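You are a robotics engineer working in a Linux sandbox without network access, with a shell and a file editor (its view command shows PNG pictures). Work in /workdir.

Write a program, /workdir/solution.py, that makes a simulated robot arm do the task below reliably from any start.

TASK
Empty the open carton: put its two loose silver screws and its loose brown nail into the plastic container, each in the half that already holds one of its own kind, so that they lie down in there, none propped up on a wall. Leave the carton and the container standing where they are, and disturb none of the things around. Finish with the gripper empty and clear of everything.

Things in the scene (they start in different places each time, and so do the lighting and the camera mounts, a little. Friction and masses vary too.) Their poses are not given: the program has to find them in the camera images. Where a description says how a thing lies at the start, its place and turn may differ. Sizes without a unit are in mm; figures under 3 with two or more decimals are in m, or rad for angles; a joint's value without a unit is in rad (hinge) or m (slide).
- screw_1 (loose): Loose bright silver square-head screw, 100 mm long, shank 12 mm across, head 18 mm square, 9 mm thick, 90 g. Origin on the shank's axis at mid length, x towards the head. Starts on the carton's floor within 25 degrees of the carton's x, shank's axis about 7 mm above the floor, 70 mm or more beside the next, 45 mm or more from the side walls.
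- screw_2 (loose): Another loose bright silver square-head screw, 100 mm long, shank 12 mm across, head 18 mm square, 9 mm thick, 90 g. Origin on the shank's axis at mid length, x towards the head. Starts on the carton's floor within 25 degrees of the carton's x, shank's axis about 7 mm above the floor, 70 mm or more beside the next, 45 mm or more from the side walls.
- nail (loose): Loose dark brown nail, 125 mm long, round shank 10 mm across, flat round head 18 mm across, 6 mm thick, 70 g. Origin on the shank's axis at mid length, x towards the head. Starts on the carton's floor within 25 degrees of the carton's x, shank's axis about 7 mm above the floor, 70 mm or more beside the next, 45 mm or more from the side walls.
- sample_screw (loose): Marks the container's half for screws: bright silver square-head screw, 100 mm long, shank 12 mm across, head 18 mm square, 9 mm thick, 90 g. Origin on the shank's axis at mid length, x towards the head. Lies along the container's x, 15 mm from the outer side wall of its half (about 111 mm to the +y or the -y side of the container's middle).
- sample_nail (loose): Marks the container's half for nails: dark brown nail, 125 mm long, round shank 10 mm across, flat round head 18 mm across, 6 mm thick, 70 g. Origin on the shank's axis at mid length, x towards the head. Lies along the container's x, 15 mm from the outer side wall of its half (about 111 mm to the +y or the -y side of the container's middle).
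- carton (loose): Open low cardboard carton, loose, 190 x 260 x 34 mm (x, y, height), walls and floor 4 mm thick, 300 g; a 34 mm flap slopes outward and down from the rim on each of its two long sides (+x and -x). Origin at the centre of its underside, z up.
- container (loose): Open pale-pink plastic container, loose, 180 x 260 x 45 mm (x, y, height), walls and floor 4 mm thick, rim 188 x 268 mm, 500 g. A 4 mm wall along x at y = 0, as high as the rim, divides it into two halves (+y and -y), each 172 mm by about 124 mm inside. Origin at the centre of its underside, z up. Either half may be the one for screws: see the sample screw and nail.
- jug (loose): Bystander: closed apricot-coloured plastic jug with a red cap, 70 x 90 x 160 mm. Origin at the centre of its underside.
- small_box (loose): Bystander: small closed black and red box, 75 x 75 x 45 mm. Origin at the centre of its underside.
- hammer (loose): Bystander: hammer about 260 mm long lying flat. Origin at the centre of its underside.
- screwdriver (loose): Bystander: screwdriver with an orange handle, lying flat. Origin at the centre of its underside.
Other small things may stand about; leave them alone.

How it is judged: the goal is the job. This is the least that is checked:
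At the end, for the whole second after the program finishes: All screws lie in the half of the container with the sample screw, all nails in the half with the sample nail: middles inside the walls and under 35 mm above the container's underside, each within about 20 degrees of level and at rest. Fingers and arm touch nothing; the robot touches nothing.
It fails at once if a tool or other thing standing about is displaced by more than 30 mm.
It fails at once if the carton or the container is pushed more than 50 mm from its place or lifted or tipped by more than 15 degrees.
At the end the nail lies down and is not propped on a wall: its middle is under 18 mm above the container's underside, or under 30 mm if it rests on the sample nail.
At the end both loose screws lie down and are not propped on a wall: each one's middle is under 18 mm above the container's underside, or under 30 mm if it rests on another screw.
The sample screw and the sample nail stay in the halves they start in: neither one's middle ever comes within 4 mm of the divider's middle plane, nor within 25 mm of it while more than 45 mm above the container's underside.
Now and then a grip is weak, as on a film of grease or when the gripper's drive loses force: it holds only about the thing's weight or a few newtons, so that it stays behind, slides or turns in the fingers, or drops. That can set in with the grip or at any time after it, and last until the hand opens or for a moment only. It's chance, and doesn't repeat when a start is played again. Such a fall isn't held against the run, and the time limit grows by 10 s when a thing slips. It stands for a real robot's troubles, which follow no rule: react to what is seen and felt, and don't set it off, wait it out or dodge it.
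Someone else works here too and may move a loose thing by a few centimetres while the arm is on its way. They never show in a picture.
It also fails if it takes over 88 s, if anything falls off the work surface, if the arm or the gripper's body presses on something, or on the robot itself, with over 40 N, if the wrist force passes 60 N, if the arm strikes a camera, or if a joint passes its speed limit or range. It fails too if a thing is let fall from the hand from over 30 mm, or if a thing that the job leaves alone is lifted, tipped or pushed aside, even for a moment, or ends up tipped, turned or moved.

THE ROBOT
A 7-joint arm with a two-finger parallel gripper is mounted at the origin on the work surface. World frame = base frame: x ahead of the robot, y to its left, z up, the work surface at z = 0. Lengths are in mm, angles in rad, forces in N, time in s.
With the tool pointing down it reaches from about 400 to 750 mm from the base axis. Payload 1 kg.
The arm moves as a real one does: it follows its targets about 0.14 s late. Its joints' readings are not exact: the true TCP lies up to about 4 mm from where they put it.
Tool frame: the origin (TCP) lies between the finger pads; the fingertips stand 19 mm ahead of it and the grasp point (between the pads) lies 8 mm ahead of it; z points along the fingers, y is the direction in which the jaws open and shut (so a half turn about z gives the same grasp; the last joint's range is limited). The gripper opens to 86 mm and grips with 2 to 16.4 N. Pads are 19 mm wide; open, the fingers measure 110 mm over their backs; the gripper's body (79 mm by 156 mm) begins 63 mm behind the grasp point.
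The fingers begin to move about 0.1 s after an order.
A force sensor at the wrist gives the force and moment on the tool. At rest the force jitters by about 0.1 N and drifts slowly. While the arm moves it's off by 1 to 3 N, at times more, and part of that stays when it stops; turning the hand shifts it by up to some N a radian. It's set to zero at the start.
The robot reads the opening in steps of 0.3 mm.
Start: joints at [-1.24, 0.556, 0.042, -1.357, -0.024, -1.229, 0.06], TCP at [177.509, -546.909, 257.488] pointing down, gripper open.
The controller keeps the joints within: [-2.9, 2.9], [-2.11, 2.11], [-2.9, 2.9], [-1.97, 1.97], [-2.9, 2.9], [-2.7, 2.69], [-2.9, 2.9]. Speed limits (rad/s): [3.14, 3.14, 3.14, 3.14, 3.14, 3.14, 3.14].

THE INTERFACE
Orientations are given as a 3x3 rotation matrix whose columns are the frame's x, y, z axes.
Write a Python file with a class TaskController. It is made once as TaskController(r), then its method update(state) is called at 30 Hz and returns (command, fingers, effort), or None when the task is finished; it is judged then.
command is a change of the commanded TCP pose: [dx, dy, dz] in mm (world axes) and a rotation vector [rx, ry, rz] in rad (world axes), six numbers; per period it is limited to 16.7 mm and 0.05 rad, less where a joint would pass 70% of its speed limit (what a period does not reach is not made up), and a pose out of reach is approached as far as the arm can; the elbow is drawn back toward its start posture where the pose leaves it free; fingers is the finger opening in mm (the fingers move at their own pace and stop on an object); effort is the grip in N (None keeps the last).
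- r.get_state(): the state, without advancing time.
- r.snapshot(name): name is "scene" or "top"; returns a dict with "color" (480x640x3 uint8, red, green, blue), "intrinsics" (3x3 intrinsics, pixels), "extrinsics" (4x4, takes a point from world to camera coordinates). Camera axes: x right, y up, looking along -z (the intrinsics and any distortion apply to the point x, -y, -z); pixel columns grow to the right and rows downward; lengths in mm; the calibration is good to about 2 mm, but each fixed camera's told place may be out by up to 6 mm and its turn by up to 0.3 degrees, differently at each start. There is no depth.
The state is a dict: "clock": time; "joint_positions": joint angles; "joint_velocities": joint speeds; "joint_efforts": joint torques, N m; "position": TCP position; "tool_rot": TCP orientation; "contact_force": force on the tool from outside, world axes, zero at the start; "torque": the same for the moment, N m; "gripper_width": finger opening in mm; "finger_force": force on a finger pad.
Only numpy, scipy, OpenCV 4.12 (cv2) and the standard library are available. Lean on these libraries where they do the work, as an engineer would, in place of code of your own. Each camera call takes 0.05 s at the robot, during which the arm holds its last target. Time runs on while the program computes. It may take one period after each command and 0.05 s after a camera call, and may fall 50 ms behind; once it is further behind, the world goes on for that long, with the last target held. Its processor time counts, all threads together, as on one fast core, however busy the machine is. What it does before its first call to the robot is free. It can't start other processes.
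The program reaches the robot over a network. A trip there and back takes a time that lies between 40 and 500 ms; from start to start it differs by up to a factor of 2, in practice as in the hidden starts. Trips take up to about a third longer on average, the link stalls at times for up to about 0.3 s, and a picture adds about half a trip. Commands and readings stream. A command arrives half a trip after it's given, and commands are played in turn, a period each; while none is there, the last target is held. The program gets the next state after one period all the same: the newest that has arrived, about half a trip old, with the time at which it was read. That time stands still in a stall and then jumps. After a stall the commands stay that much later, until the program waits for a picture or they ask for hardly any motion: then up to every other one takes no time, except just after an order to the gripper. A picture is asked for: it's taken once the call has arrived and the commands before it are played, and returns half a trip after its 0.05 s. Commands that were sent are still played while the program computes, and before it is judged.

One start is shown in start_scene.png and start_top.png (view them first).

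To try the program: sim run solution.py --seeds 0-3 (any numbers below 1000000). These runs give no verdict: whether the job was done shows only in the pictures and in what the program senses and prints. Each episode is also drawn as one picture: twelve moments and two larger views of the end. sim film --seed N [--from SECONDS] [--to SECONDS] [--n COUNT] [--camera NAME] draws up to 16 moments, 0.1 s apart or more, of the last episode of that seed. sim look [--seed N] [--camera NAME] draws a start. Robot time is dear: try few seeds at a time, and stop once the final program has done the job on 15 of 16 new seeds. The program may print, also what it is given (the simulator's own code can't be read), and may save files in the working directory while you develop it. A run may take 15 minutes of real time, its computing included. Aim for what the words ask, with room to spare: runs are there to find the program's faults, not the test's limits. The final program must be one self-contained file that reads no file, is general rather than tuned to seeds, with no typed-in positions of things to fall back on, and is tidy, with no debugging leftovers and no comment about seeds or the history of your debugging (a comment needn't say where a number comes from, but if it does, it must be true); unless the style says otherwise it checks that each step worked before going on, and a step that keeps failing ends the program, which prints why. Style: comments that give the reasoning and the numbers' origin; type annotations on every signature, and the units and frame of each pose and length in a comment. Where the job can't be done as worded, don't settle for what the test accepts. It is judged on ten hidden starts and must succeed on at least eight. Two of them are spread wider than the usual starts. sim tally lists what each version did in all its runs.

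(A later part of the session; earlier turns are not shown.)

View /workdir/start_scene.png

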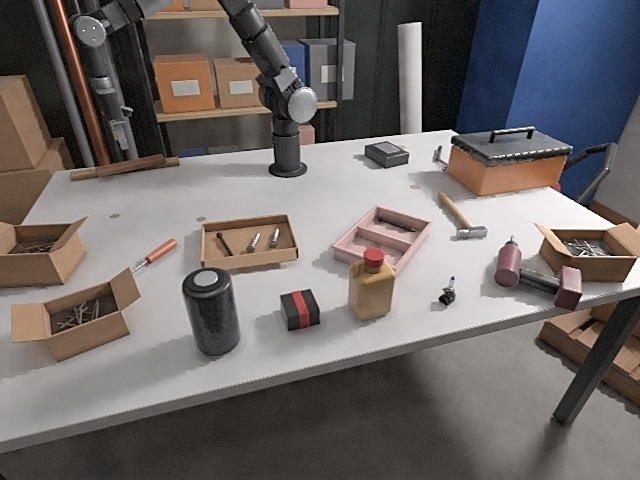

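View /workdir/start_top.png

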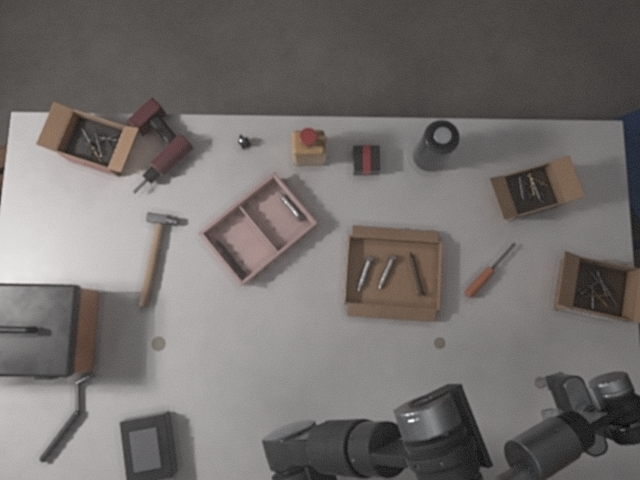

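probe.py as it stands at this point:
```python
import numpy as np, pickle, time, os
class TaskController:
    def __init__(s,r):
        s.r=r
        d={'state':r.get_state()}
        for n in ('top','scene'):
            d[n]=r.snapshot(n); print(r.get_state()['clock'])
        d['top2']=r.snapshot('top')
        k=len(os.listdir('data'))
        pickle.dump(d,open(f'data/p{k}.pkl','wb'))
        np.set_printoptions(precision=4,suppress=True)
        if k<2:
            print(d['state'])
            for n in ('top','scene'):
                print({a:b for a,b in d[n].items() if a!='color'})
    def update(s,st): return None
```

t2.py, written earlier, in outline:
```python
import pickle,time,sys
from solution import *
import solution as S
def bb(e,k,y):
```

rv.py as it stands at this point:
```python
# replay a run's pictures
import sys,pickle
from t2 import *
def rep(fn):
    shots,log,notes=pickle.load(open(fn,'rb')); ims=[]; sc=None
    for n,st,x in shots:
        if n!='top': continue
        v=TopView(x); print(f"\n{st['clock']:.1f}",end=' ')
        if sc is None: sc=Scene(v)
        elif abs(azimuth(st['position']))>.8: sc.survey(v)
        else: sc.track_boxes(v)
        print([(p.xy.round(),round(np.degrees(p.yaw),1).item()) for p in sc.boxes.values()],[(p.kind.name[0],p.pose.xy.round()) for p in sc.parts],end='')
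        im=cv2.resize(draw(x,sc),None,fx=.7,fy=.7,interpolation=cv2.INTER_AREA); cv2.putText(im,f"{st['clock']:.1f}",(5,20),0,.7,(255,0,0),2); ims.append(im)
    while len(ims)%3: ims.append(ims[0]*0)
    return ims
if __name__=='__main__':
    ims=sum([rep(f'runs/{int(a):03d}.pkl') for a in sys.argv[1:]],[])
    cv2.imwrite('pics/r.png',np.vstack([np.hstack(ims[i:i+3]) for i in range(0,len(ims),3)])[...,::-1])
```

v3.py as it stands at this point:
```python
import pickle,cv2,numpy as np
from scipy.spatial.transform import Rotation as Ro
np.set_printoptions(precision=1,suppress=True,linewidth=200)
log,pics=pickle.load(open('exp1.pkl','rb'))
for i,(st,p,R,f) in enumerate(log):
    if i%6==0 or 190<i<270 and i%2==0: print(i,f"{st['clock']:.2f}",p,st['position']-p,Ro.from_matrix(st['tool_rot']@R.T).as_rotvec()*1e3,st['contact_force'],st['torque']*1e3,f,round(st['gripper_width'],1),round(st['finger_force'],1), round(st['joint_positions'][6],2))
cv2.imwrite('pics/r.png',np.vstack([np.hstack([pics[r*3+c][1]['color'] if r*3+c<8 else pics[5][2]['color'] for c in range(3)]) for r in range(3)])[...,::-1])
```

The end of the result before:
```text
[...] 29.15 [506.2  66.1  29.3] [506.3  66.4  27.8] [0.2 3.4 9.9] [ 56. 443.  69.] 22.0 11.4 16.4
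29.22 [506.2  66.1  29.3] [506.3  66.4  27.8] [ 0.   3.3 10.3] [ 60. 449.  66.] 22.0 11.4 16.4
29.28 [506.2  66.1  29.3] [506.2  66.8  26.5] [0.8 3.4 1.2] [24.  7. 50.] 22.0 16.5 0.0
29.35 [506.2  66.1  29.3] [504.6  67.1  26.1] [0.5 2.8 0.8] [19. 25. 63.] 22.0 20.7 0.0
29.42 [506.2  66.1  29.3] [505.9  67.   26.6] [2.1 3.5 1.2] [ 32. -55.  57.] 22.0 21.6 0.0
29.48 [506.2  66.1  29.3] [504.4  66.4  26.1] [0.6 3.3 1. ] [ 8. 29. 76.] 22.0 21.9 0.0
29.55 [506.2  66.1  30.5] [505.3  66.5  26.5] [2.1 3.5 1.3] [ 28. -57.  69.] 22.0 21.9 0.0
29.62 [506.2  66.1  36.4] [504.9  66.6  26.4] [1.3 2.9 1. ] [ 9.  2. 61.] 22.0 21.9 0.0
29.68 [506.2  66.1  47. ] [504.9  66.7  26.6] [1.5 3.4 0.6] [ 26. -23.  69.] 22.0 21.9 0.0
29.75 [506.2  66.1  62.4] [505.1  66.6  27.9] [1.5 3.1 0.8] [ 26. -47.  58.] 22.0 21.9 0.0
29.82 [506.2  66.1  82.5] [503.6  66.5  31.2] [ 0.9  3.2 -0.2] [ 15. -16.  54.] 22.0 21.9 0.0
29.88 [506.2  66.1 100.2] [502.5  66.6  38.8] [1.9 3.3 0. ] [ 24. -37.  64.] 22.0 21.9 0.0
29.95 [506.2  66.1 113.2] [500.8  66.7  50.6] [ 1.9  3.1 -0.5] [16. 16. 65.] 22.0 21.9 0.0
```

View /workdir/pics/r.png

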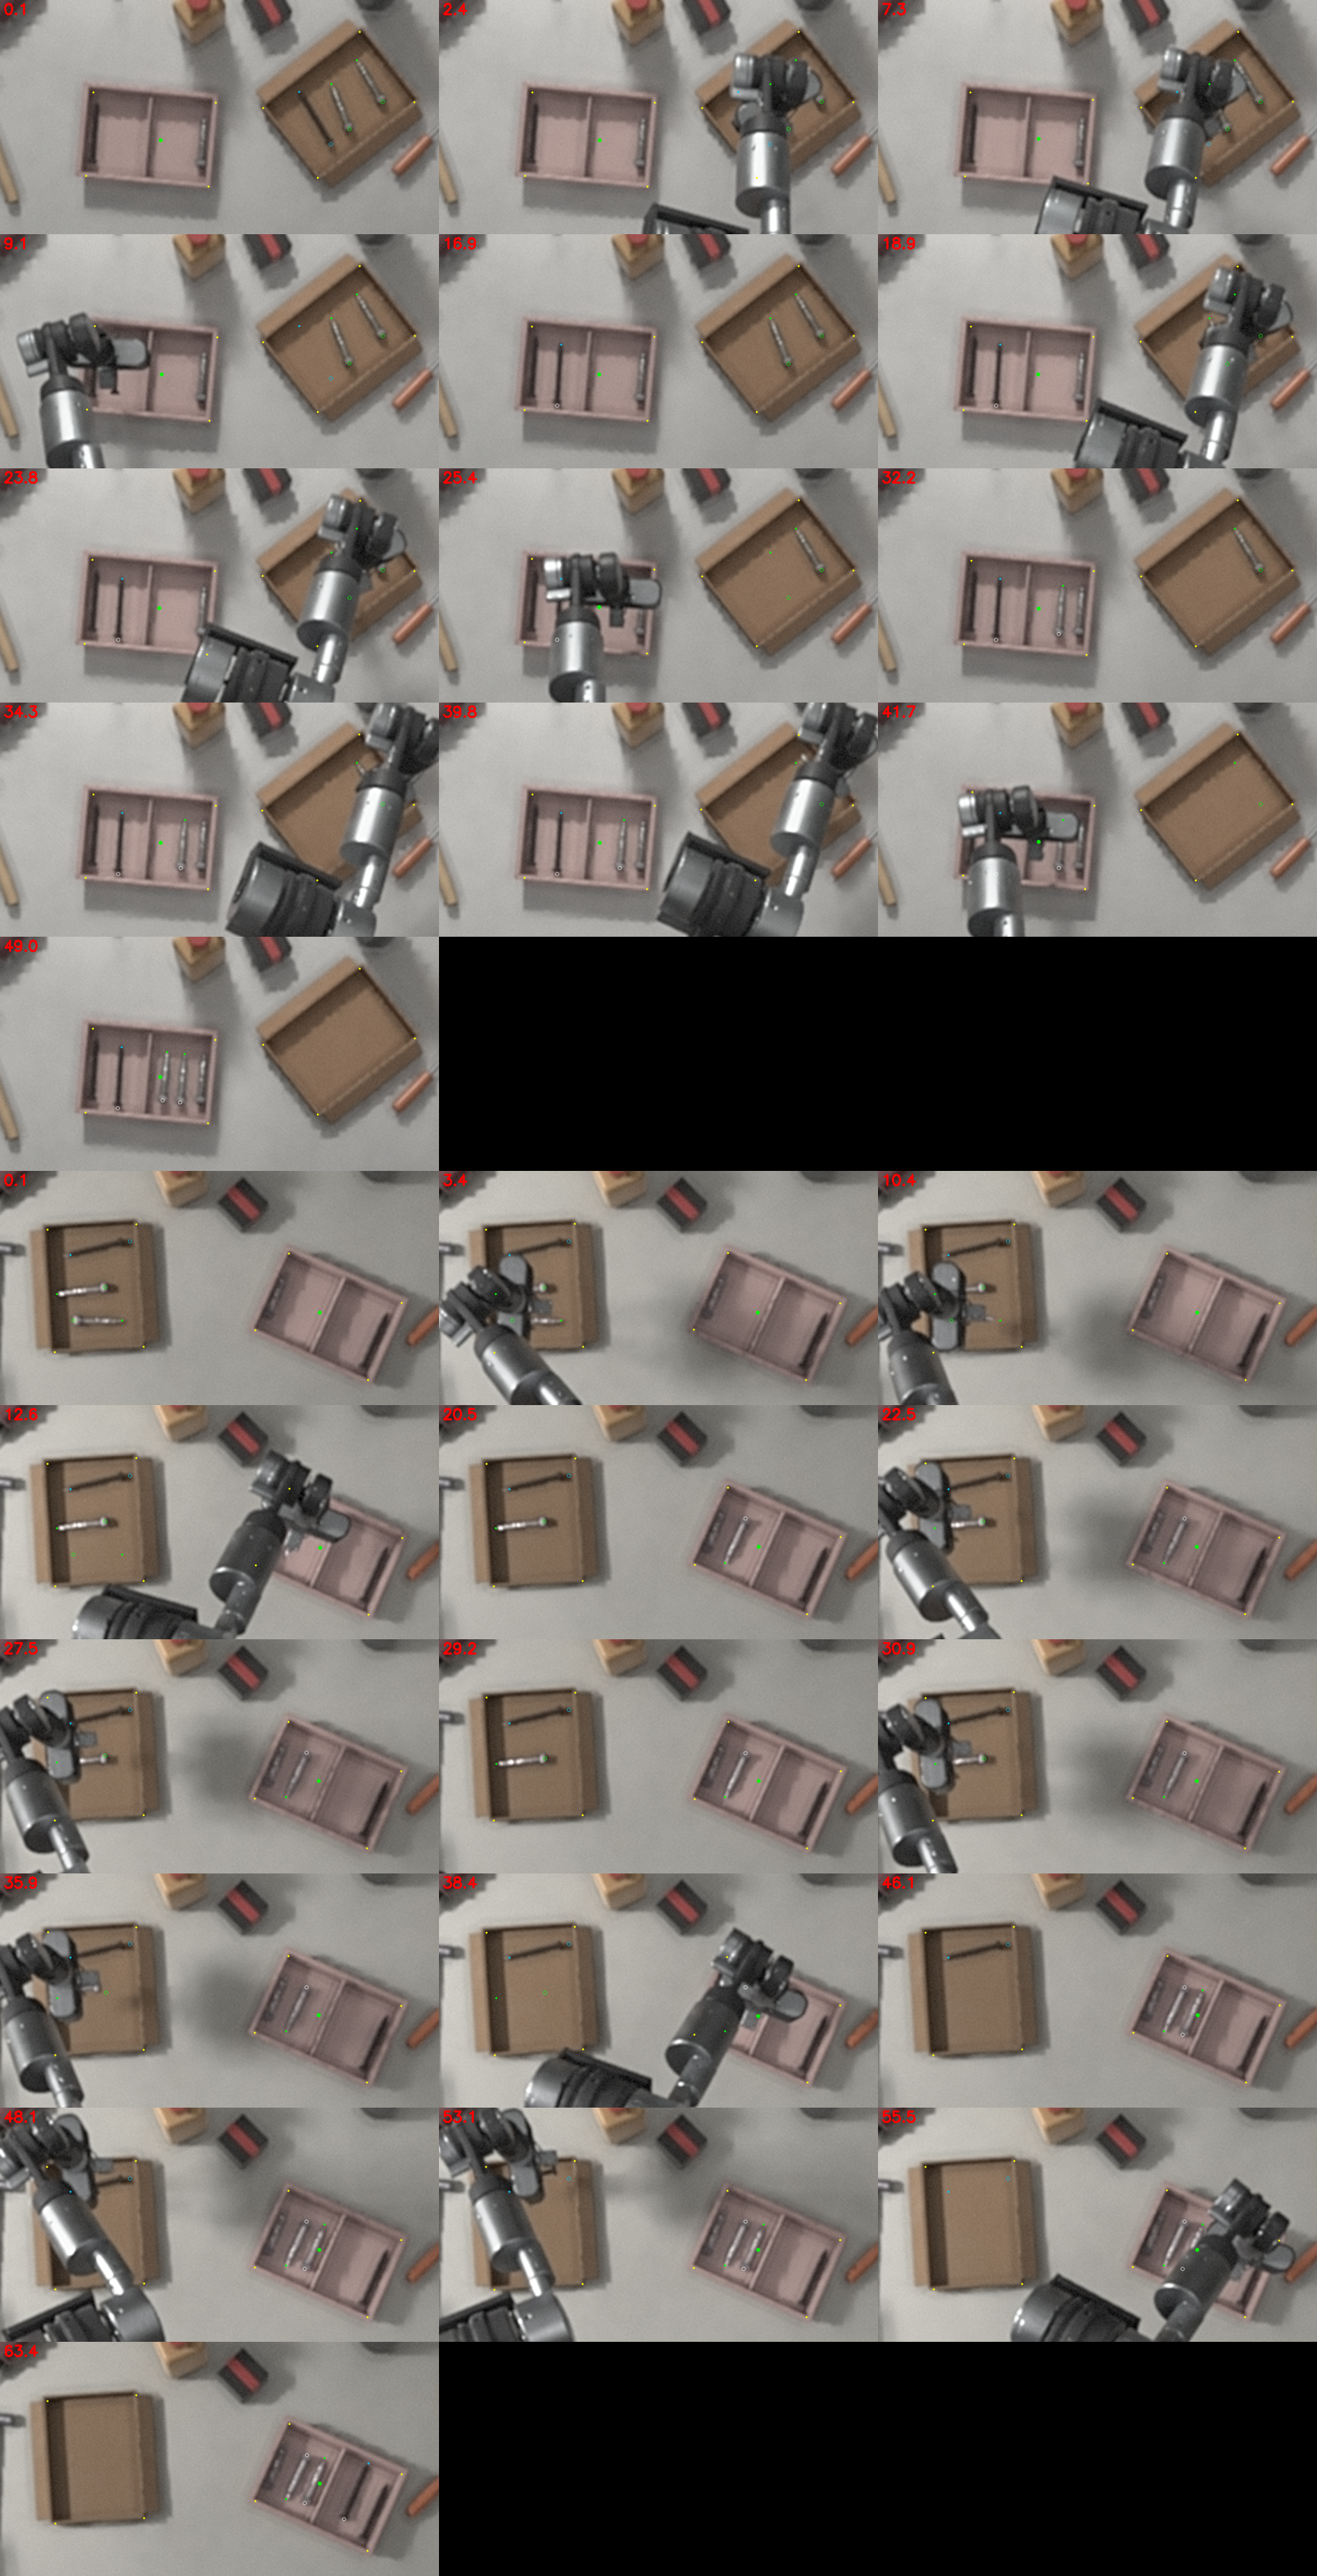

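```bash
cd /workdir; cat > probe.py <<'E'
import pickle, os
class TaskController:
    def __init__(s,r):
        d={'top':r.snapshot('top')}; d['top2']=r.snapshot('top')
        pickle.dump(d,open(f'data/q{os.getpid()}_{len(os.listdir("data"))}.pkl','wb')); print(d['top']['extrinsics'][0,3].round(2))
    def update(s,st): return None
E
sim run probe.py --seeds 100-131 | grep -v -e peaks -e printed | paste - - > seeds.txt; cat > t4.py <<'E'
from t2 import *
import glob,re
S.best_bar=ob
sd={float(l.split()[-1]):int(l.split()[1][:-1]) for l in open('seeds.txt') if 'seed' in l and 'ran' in l}
Q=sorted([(sd.get(round(d['top']['extrinsics'][0,3],2),-1),d) for d in (pickle.load(open(f,'rb')) for f in glob.glob('data/q*'))],key=lambda x:x[0])
if __name__=='__main__':
  ims=[]
  for k,d in Q:
    v=TopView(d['top']); sc=Scene(v); a=[p.pose.xy for p in sc.parts]; sc.survey(TopView(d['top2']))
    g=[plan_grasp(sc,p) for p in sc.parts]
    cap=cv2.morphologyEx(((v.red>.65)).astype(np.uint8),cv2.MORPH_OPEN,disc(32)); n,l,stt,c=cv2.connectedComponentsWithStats(cap)
    c=[MAP_ORIGIN+x*CELL for x in c[1:]]; c=[v.eye[:2]+(x-v.eye[:2])*(v.eye[2]-160)/(v.eye[2]-11) for x in c if abs(x[1])<300]
    ct=sc.boxes[CONTAINER]; hands=[x.hand for x in g]+[Pose(ct.to_world([0,y*70]),ct.yaw) for y in(-1,1)]
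    cl=[min(beyond(h.to_local(x),(40,78)) for h in hands).round() for x in c]
    print(k,'r',np.array([np.hypot(*h.xy) for h in hands]).round(),'m',[round(x.margin) for x in g],'jug',c,cl,'rep',max(min(np.linalg.norm(x-p.pose.xy) for x in a) for p in sc.parts).round(1),[round(v.fit_box(s,p)[1],2) for s,p in sc.boxes.items()],round(v.fit_box(CARTON,Pose(sc.boxes[CARTON].xy,sc.boxes[CARTON].yaw+np.pi/2))[1],2))
    im=cv2.resize(draw(d['top'],sc),None,fx=.55,fy=.55,interpolation=cv2.INTER_AREA); cv2.putText(im,str(k),(5,20),0,.7,(255,0,0),2); ims.append(im)
  cv2.imwrite('pics/r.png',np.vstack([np.hstack(ims[i:i+4]) for i in range(0,32,4)])[...,::-1])
E
python3 t4.py
```

View /workdir/pics/r.png

```text
100 r [507. 538. 522. 651. 529.] m [21, 19, 16] jug [] [] rep 0.6 [0.4, 0.36] 0.27
Traceback (most recent call last):
  File "/workdir/t4.py", line 9, in <module>
    v=TopView(d['top']); sc=Scene(v); a=[p.pose.xy for p in sc.parts]; sc.survey(TopView(d['top2']))
                            ~~~~~^^^
  File "/workdir/solution.py", line 336, in __init__
    raise GiveUp(f"no {self.missing()[0].name} to be seen in the carton")
solution.GiveUp: no screw to be seen in the carton
```

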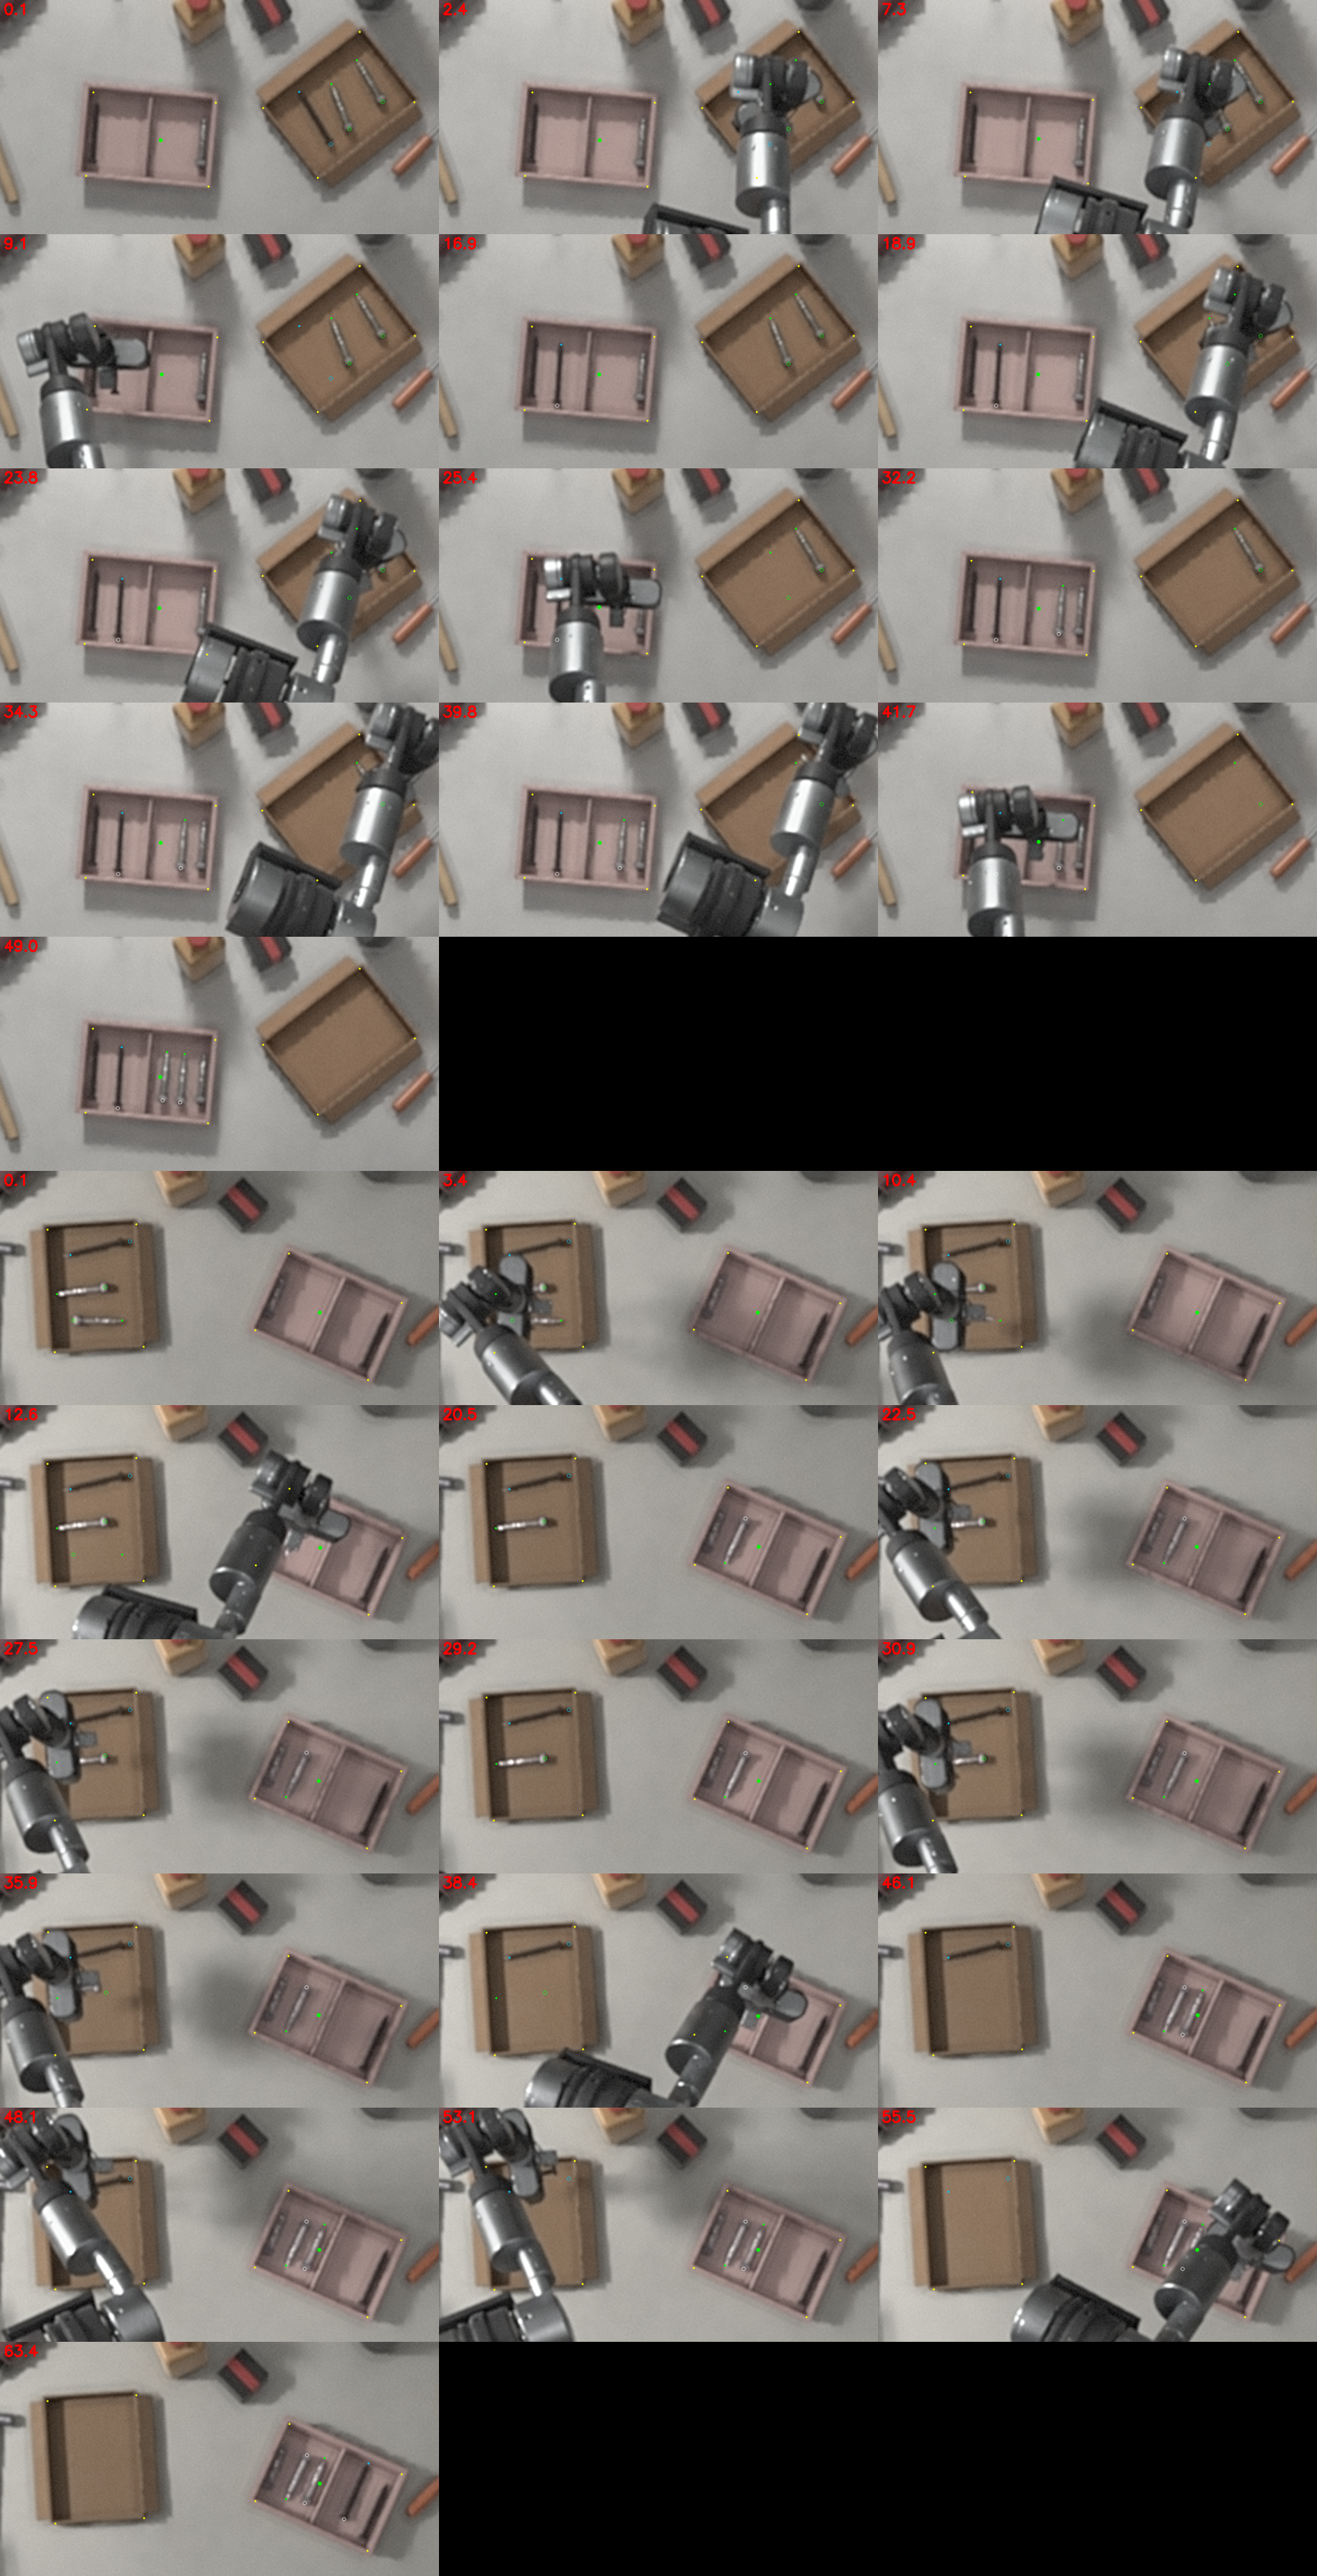

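```bash
cd /workdir; cat > t5.py <<'E'
from t4 import *
exec(open('v.py').read().split('im=np')[0].split('\n',2)[2])
ims=[]
for k,d in Q:
    v=TopView(d['top']); out=[]
    for s in SHAPES:
        p,q=v.find_box(s,None); q2=v.fit_box(s,Pose(p.xy,p.yaw+np.pi/2))[1]; out.append((p.xy.round(),round(np.degrees(p.yaw)),round(q,2),round(q2,2)))
    try: Scene(v); e=''
    except GiveUp as x: e=x
    print(k,out,e)
    im=cv2.resize(rect(d['top'],10,330,880,-490,490),None,fx=.5,fy=.5,interpolation=cv2.INTER_AREA); cv2.putText(im,str(k),(5,20),0,.7,(255,0,0),2); ims.append(im)
cv2.imwrite('pics/r.png',np.vstack([np.hstack(ims[i:i+4]) for i in range(0,32,4)])[...,::-1])
E
python3 t5.py
```

View /workdir/pics/r.png

```text
100 [(array([472., 221.]), 20, 0.4, 0.27), (array([ 516., -284.]), 91, 0.36, 0.19)] 
101 [(array([ 412., -262.]), 134, 0.5, 0.37), (array([511., 176.]), 172, 0.4, 0.03)] no screw to be seen in the carton
102 [(array([593., 146.]), 98, 0.5, 0.36), (array([ 553., -276.]), 129, 0.29, 0.06)] 
103 [(array([ 486., -187.]), 14, 0.66, 0.46), (array([570., 253.]), 153, 0.44, 0.18)] 
104 [(array([580.,  80.]), 48, 0.51, 0.4), (array([ 505., -276.]), 169, 0.43, 0.05)] 
105 [(array([600., 138.]), 144, 0.62, 0.39), (array([ 462., -293.]), 92, 0.45, 0.15)] 
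106 [(array([ 533., -149.]), 81, 0.59, 0.43), (array([624., 133.]), 1, 0.41, 0.16)] 
107 [(array([635.,  95.]), 129, 0.59, 0.37), (array([ 508., -218.]), 65, 0.4, 0.04)] 
108 [(array([452., 145.]), 39, 0.52, 0.39), (array([ 558., -163.]), 38, 0.4, 0.06)] 
109 [(array([ 594., -281.]), 177, 0.58, 0.35), (array([532., 105.]), 78, 0.4, 0.06)] 
110 [(array([541., -64.]), 148, 0.57, 0.4), (array([451., 285.]), 104, 0.4, 0.07)] 
111 [(array([496.,  57.]), 82, 0.59, 0.43), (array([ 507., -313.]), 132, 0.41, 0.05)] 
112 [(array([483., 238.]), 115, 0.55, 0.39), (array([ 562., -126.]), 93, 0.38, 0.16)] 
113 [(array([482., 246.]), 164, 0.58, 0.35), (array([ 553., -155.]), 89, 0.4, 0.13)] 
114 [(array([ 423., -190.]), 157, 0.58, 0.38), (array([599.,  77.]), 165, 0.4, 0.18)] 
115 [(array([ 396., -286.]), 151, 0.54, 0.37), (array([524., 180.]), 152, 0.36, 0.15)] 
116 [(array([444.,  75.]), 161, 0.51, 0.38), (array([ 549., -241.]), 10, 0.27, 0.06)] 
117 [(array([465., 285.]), 61, 0.59, 0.39), (array([ 511., -261.]), 68, 0.44, 0.03)] 
118 [(array([494., -89.]), 15, 0.49, 0.41), (array([519., 180.]), 88, 0.39, 0.1)] 
119 [(array([549., 209.]), 89, 0.53, 0.38), (array([ 540., -273.]), 102, 0.43, 0.05)] 
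120 [(array([519., 123.]), 134, 0.59, 0.4), (array([ 602., -276.]), 160, 0.44, 0.05)] 
121 [(array([599.,  67.]), 54, 0.45, 0.38), (array([ 538., -259.]), 28, 0.32, 0.21)] 
122 [(array([465., 192.]), 138, 0.63, 0.43), (array([ 540., -154.]), 8, 0.38, 0.04)] 
123 [(array([ 485., -151.]), 146, 0.6, 0.39), (array([423., 233.]), 33, 0.41, 0.05)] 
124 [(array([ 601., -145.]), 39, 0.58, 0.4), (array([457., 292.]), 111, 0.41, 0.17)] 
125 [(array([627.,  58.]), 31, 0.5, 0.39), (array([ 437., -268.]), 143, 0.35, 0.15)] 
126 [(array([559., 162.]), 170, 0.61, 0.41), (array([ 516., -218.]), 78, 0.38, 0.16)] 
127 [(array([480., 196.]), 148, 0.6, 0.39), (array([ 443., -122.]), 162, 0.33, 0.15)] 
128 [(array([ 552., -143.]), 103, 0.61, 0.43), (array([461., 263.]), 89, 0.4, 0.07)] 
129 [(array([ 471., -221.]), 52, 0.57, 0.42), (array([600., 169.]), 52, 0.38, 0.16)] 
130 [(array([ 454., -122.]), 134, 0.52, 0.39), (array([505., 203.]), 63, 0.38, 0.16)] 
131 [(array([554., 187.]), 163, 0.62, 0.36), (array([ 513., -243.]), 54, 0.41, 0.17)]
```

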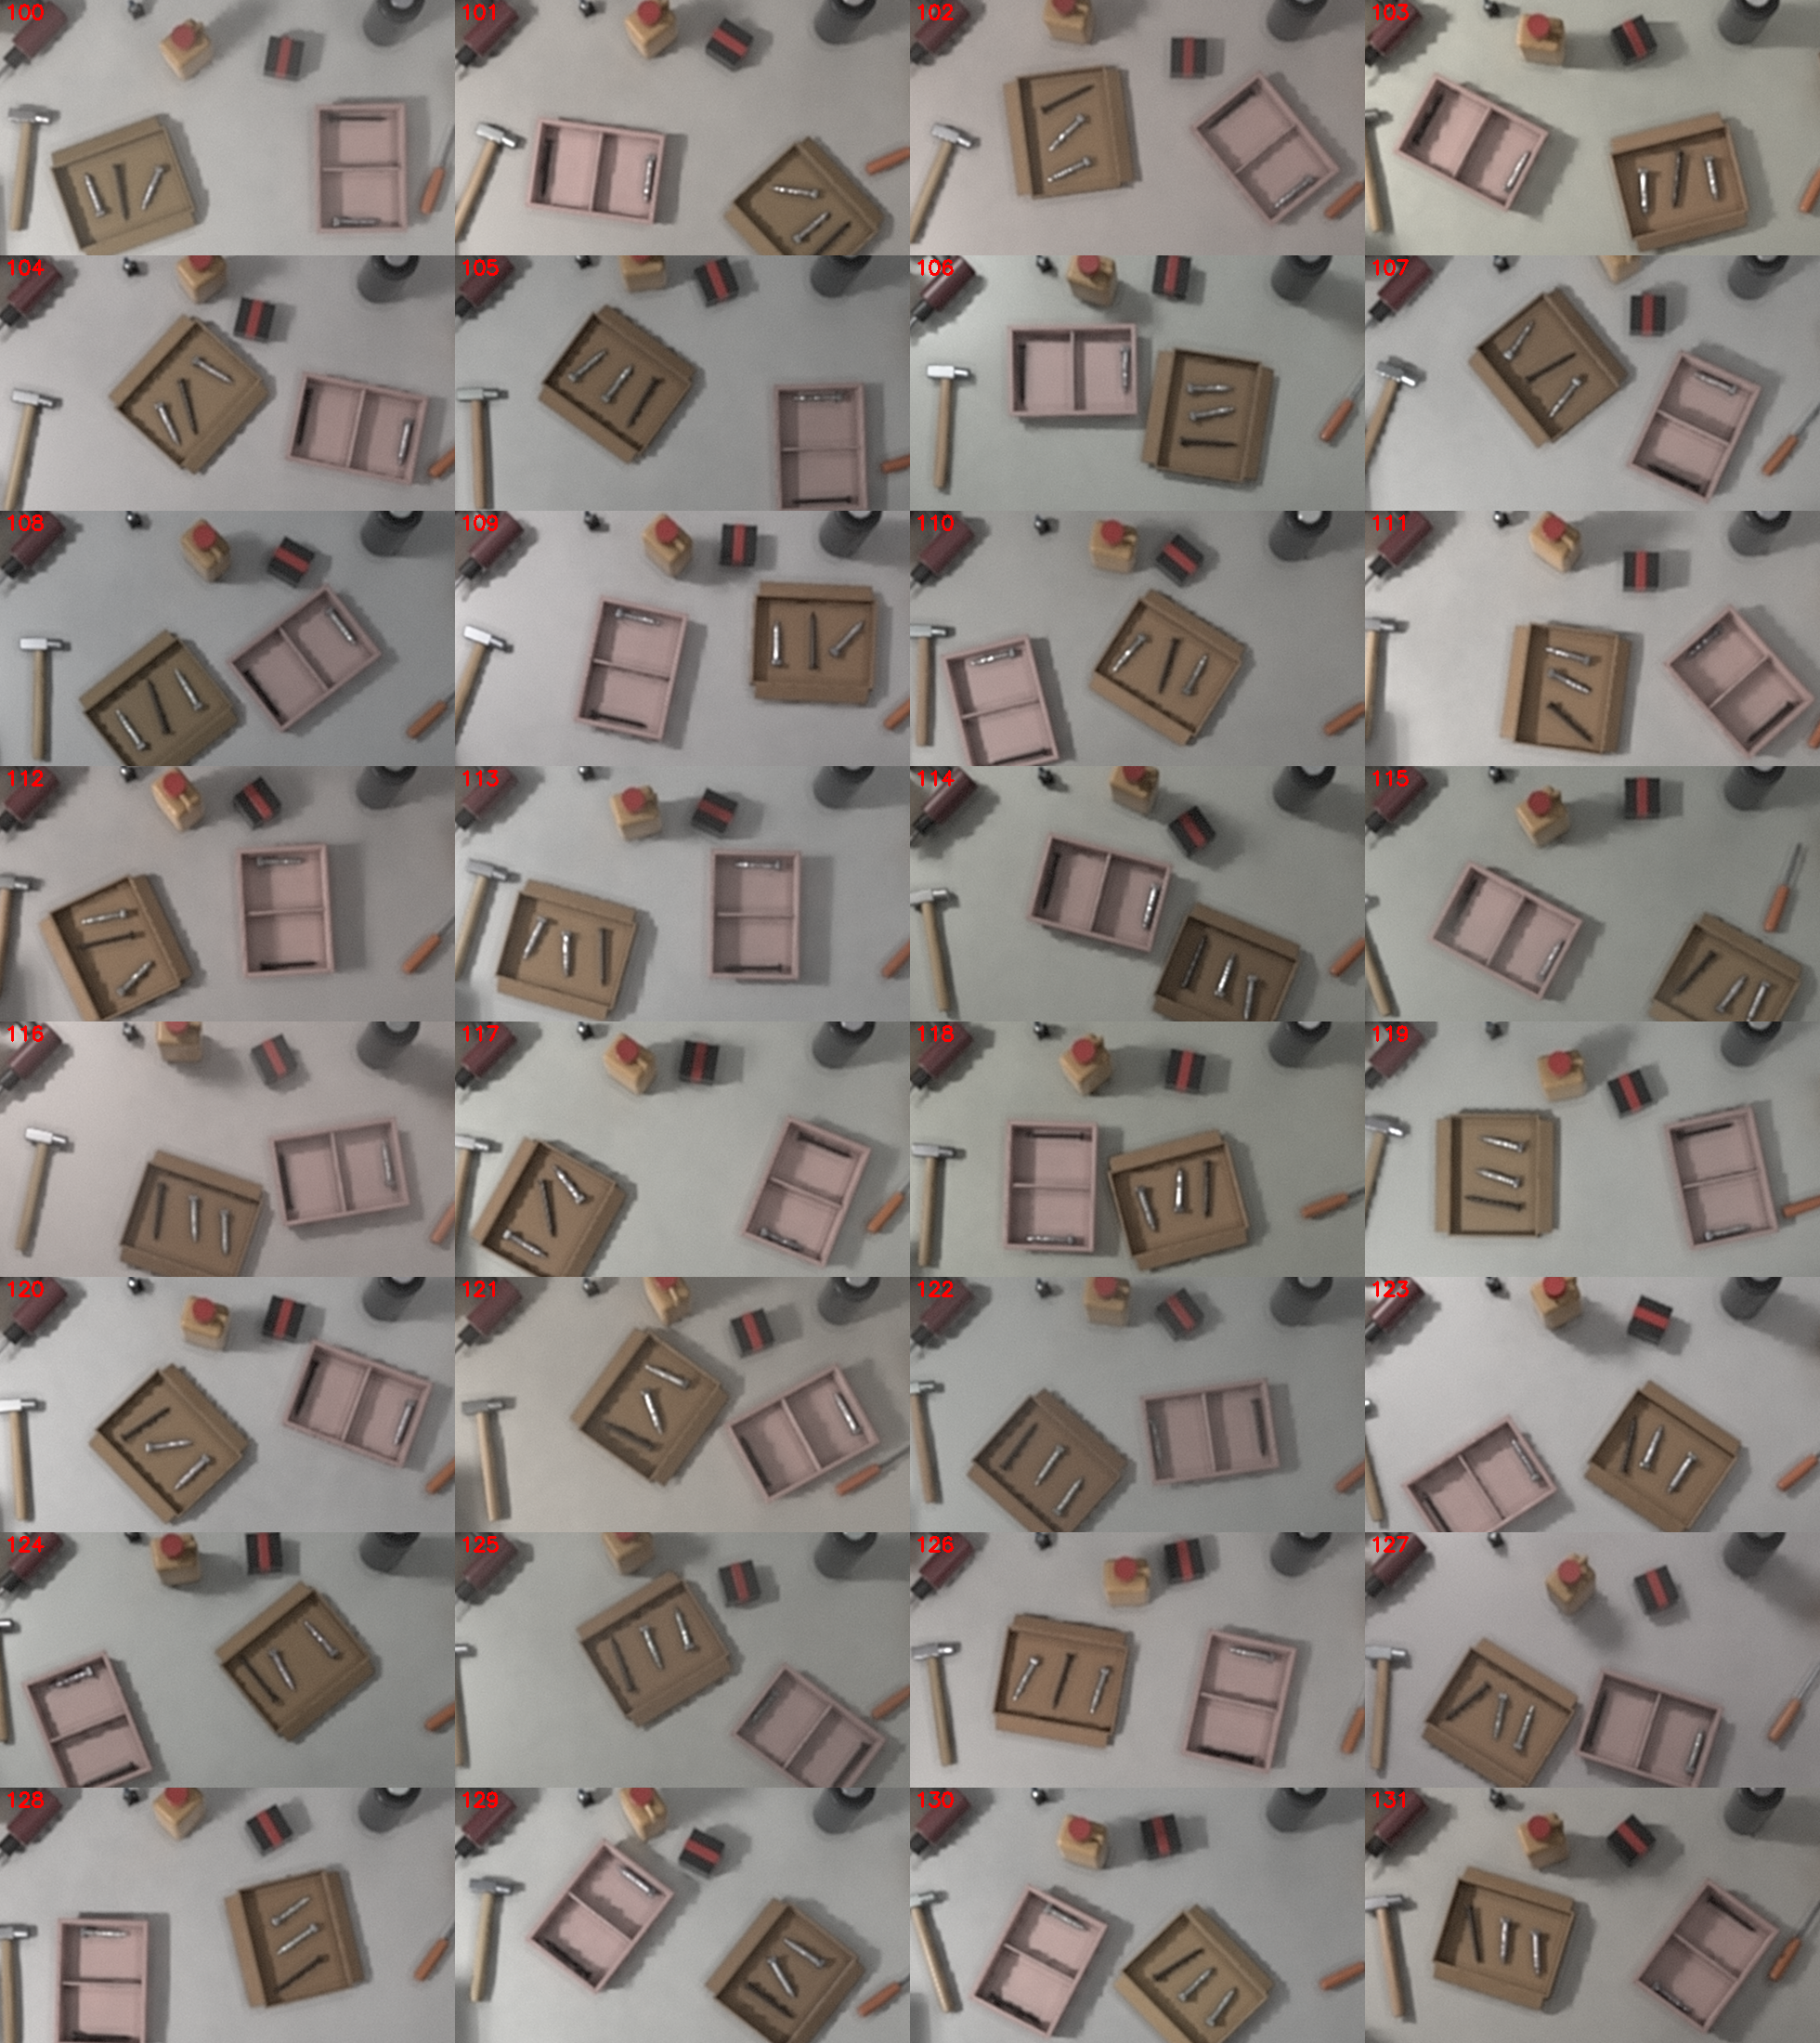

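```bash
cd /workdir; cat > t6.py <<'E'
from t4 import *
exec(open('v.py').read().split('im=np')[0].split('\n',2)[2])
a=[rect(Q[1][1][k],10,150,650,-600,0) for k in('top','top2')]
s2=[x for n,st,x in pickle.load(open('runs/002.pkl','rb'))[0] if n=='top']; s4=[x for n,st,x in pickle.load(open('runs/004.pkl','rb'))[0] if n=='top']
cv2.imwrite('pics/r.png',np.vstack([np.hstack(a),rect(s2[4],10,150,650,-600,600),rect(s4[4],10,150,650,-600,600),rect(s4[7],10,150,650,-600,600)])[...,::-1])
E
python3 t6.py; python3 rv.py 1 3 | cut -c1-220 | grep screw: ; python3 t6.py
```

View /workdir/pics/r.png

```text
0.1 screw:0.65 screw:0.63 nail:0.35 [(array([ 523., -212.]), 41.0), (array([567., 181.]), 141.6)] [('s', array([ 573., -265.])), ('s', array([ 465., -159.])), ('n', array([ 527., -210.]))]
16.6 screw:0.64 screw:0.63 nail:0.53 [(array([ 523., -212.]), 41.1), (array([568., 181.]), 141.8)] [('s', array([ 574., -264.])), ('s', array([ 465., -159.])), ('n', array([533., 131.]))]
34.8 screw:0.62 screw:0.48 nail:0.52 [(array([ 523., -212.]), 41.2), (array([568., 181.]), 141.8)] [('s', array([ 465., -159.])), ('s', array([610., 238.])), ('n', array([533., 131.]))]
52.3 screw:0.49 screw:0.47 nail:0.53 [(array([ 523., -212.]), 41.0), (array([568., 181.]), 141.7)] [('s', array([592., 208.])), ('s', array([610., 238.])), ('n', array([532., 131.]))]
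0.1 screw:0.71 screw:0.68 nail:0.48 [(array([604., 148.]), 154.0), (array([ 569., -271.]), 166.9)] [('s', array([583., 138.])), ('s', array([587.,  74.])), ('n', array([633., 217.]))]
17.3 screw:0.72 screw:0.54 nail:0.50 [(array([604., 148.]), 154.0), (array([ 569., -271.]), 167.1)] [('s', array([584., 138.])), ('s', array([ 591., -200.])), ('n', array([633., 217.]))]
34.2 screw:0.52 screw:0.50 nail:0.50 [(array([604., 148.]), 154.0), (array([ 569., -271.]), 167.0)] [('s', array([ 591., -200.])), ('s', array([ 576., -237.])), ('n', array([633., 217.]))]
52.0 screw:0.58 screw:0.55 nail:0.45 [(array([604., 147.]), 153.9), (array([ 569., -273.]), 167.1)] [('s', array([ 591., -202.])), ('s', array([ 577., -239.])), ('n', array([ 555., -326.]))]
```

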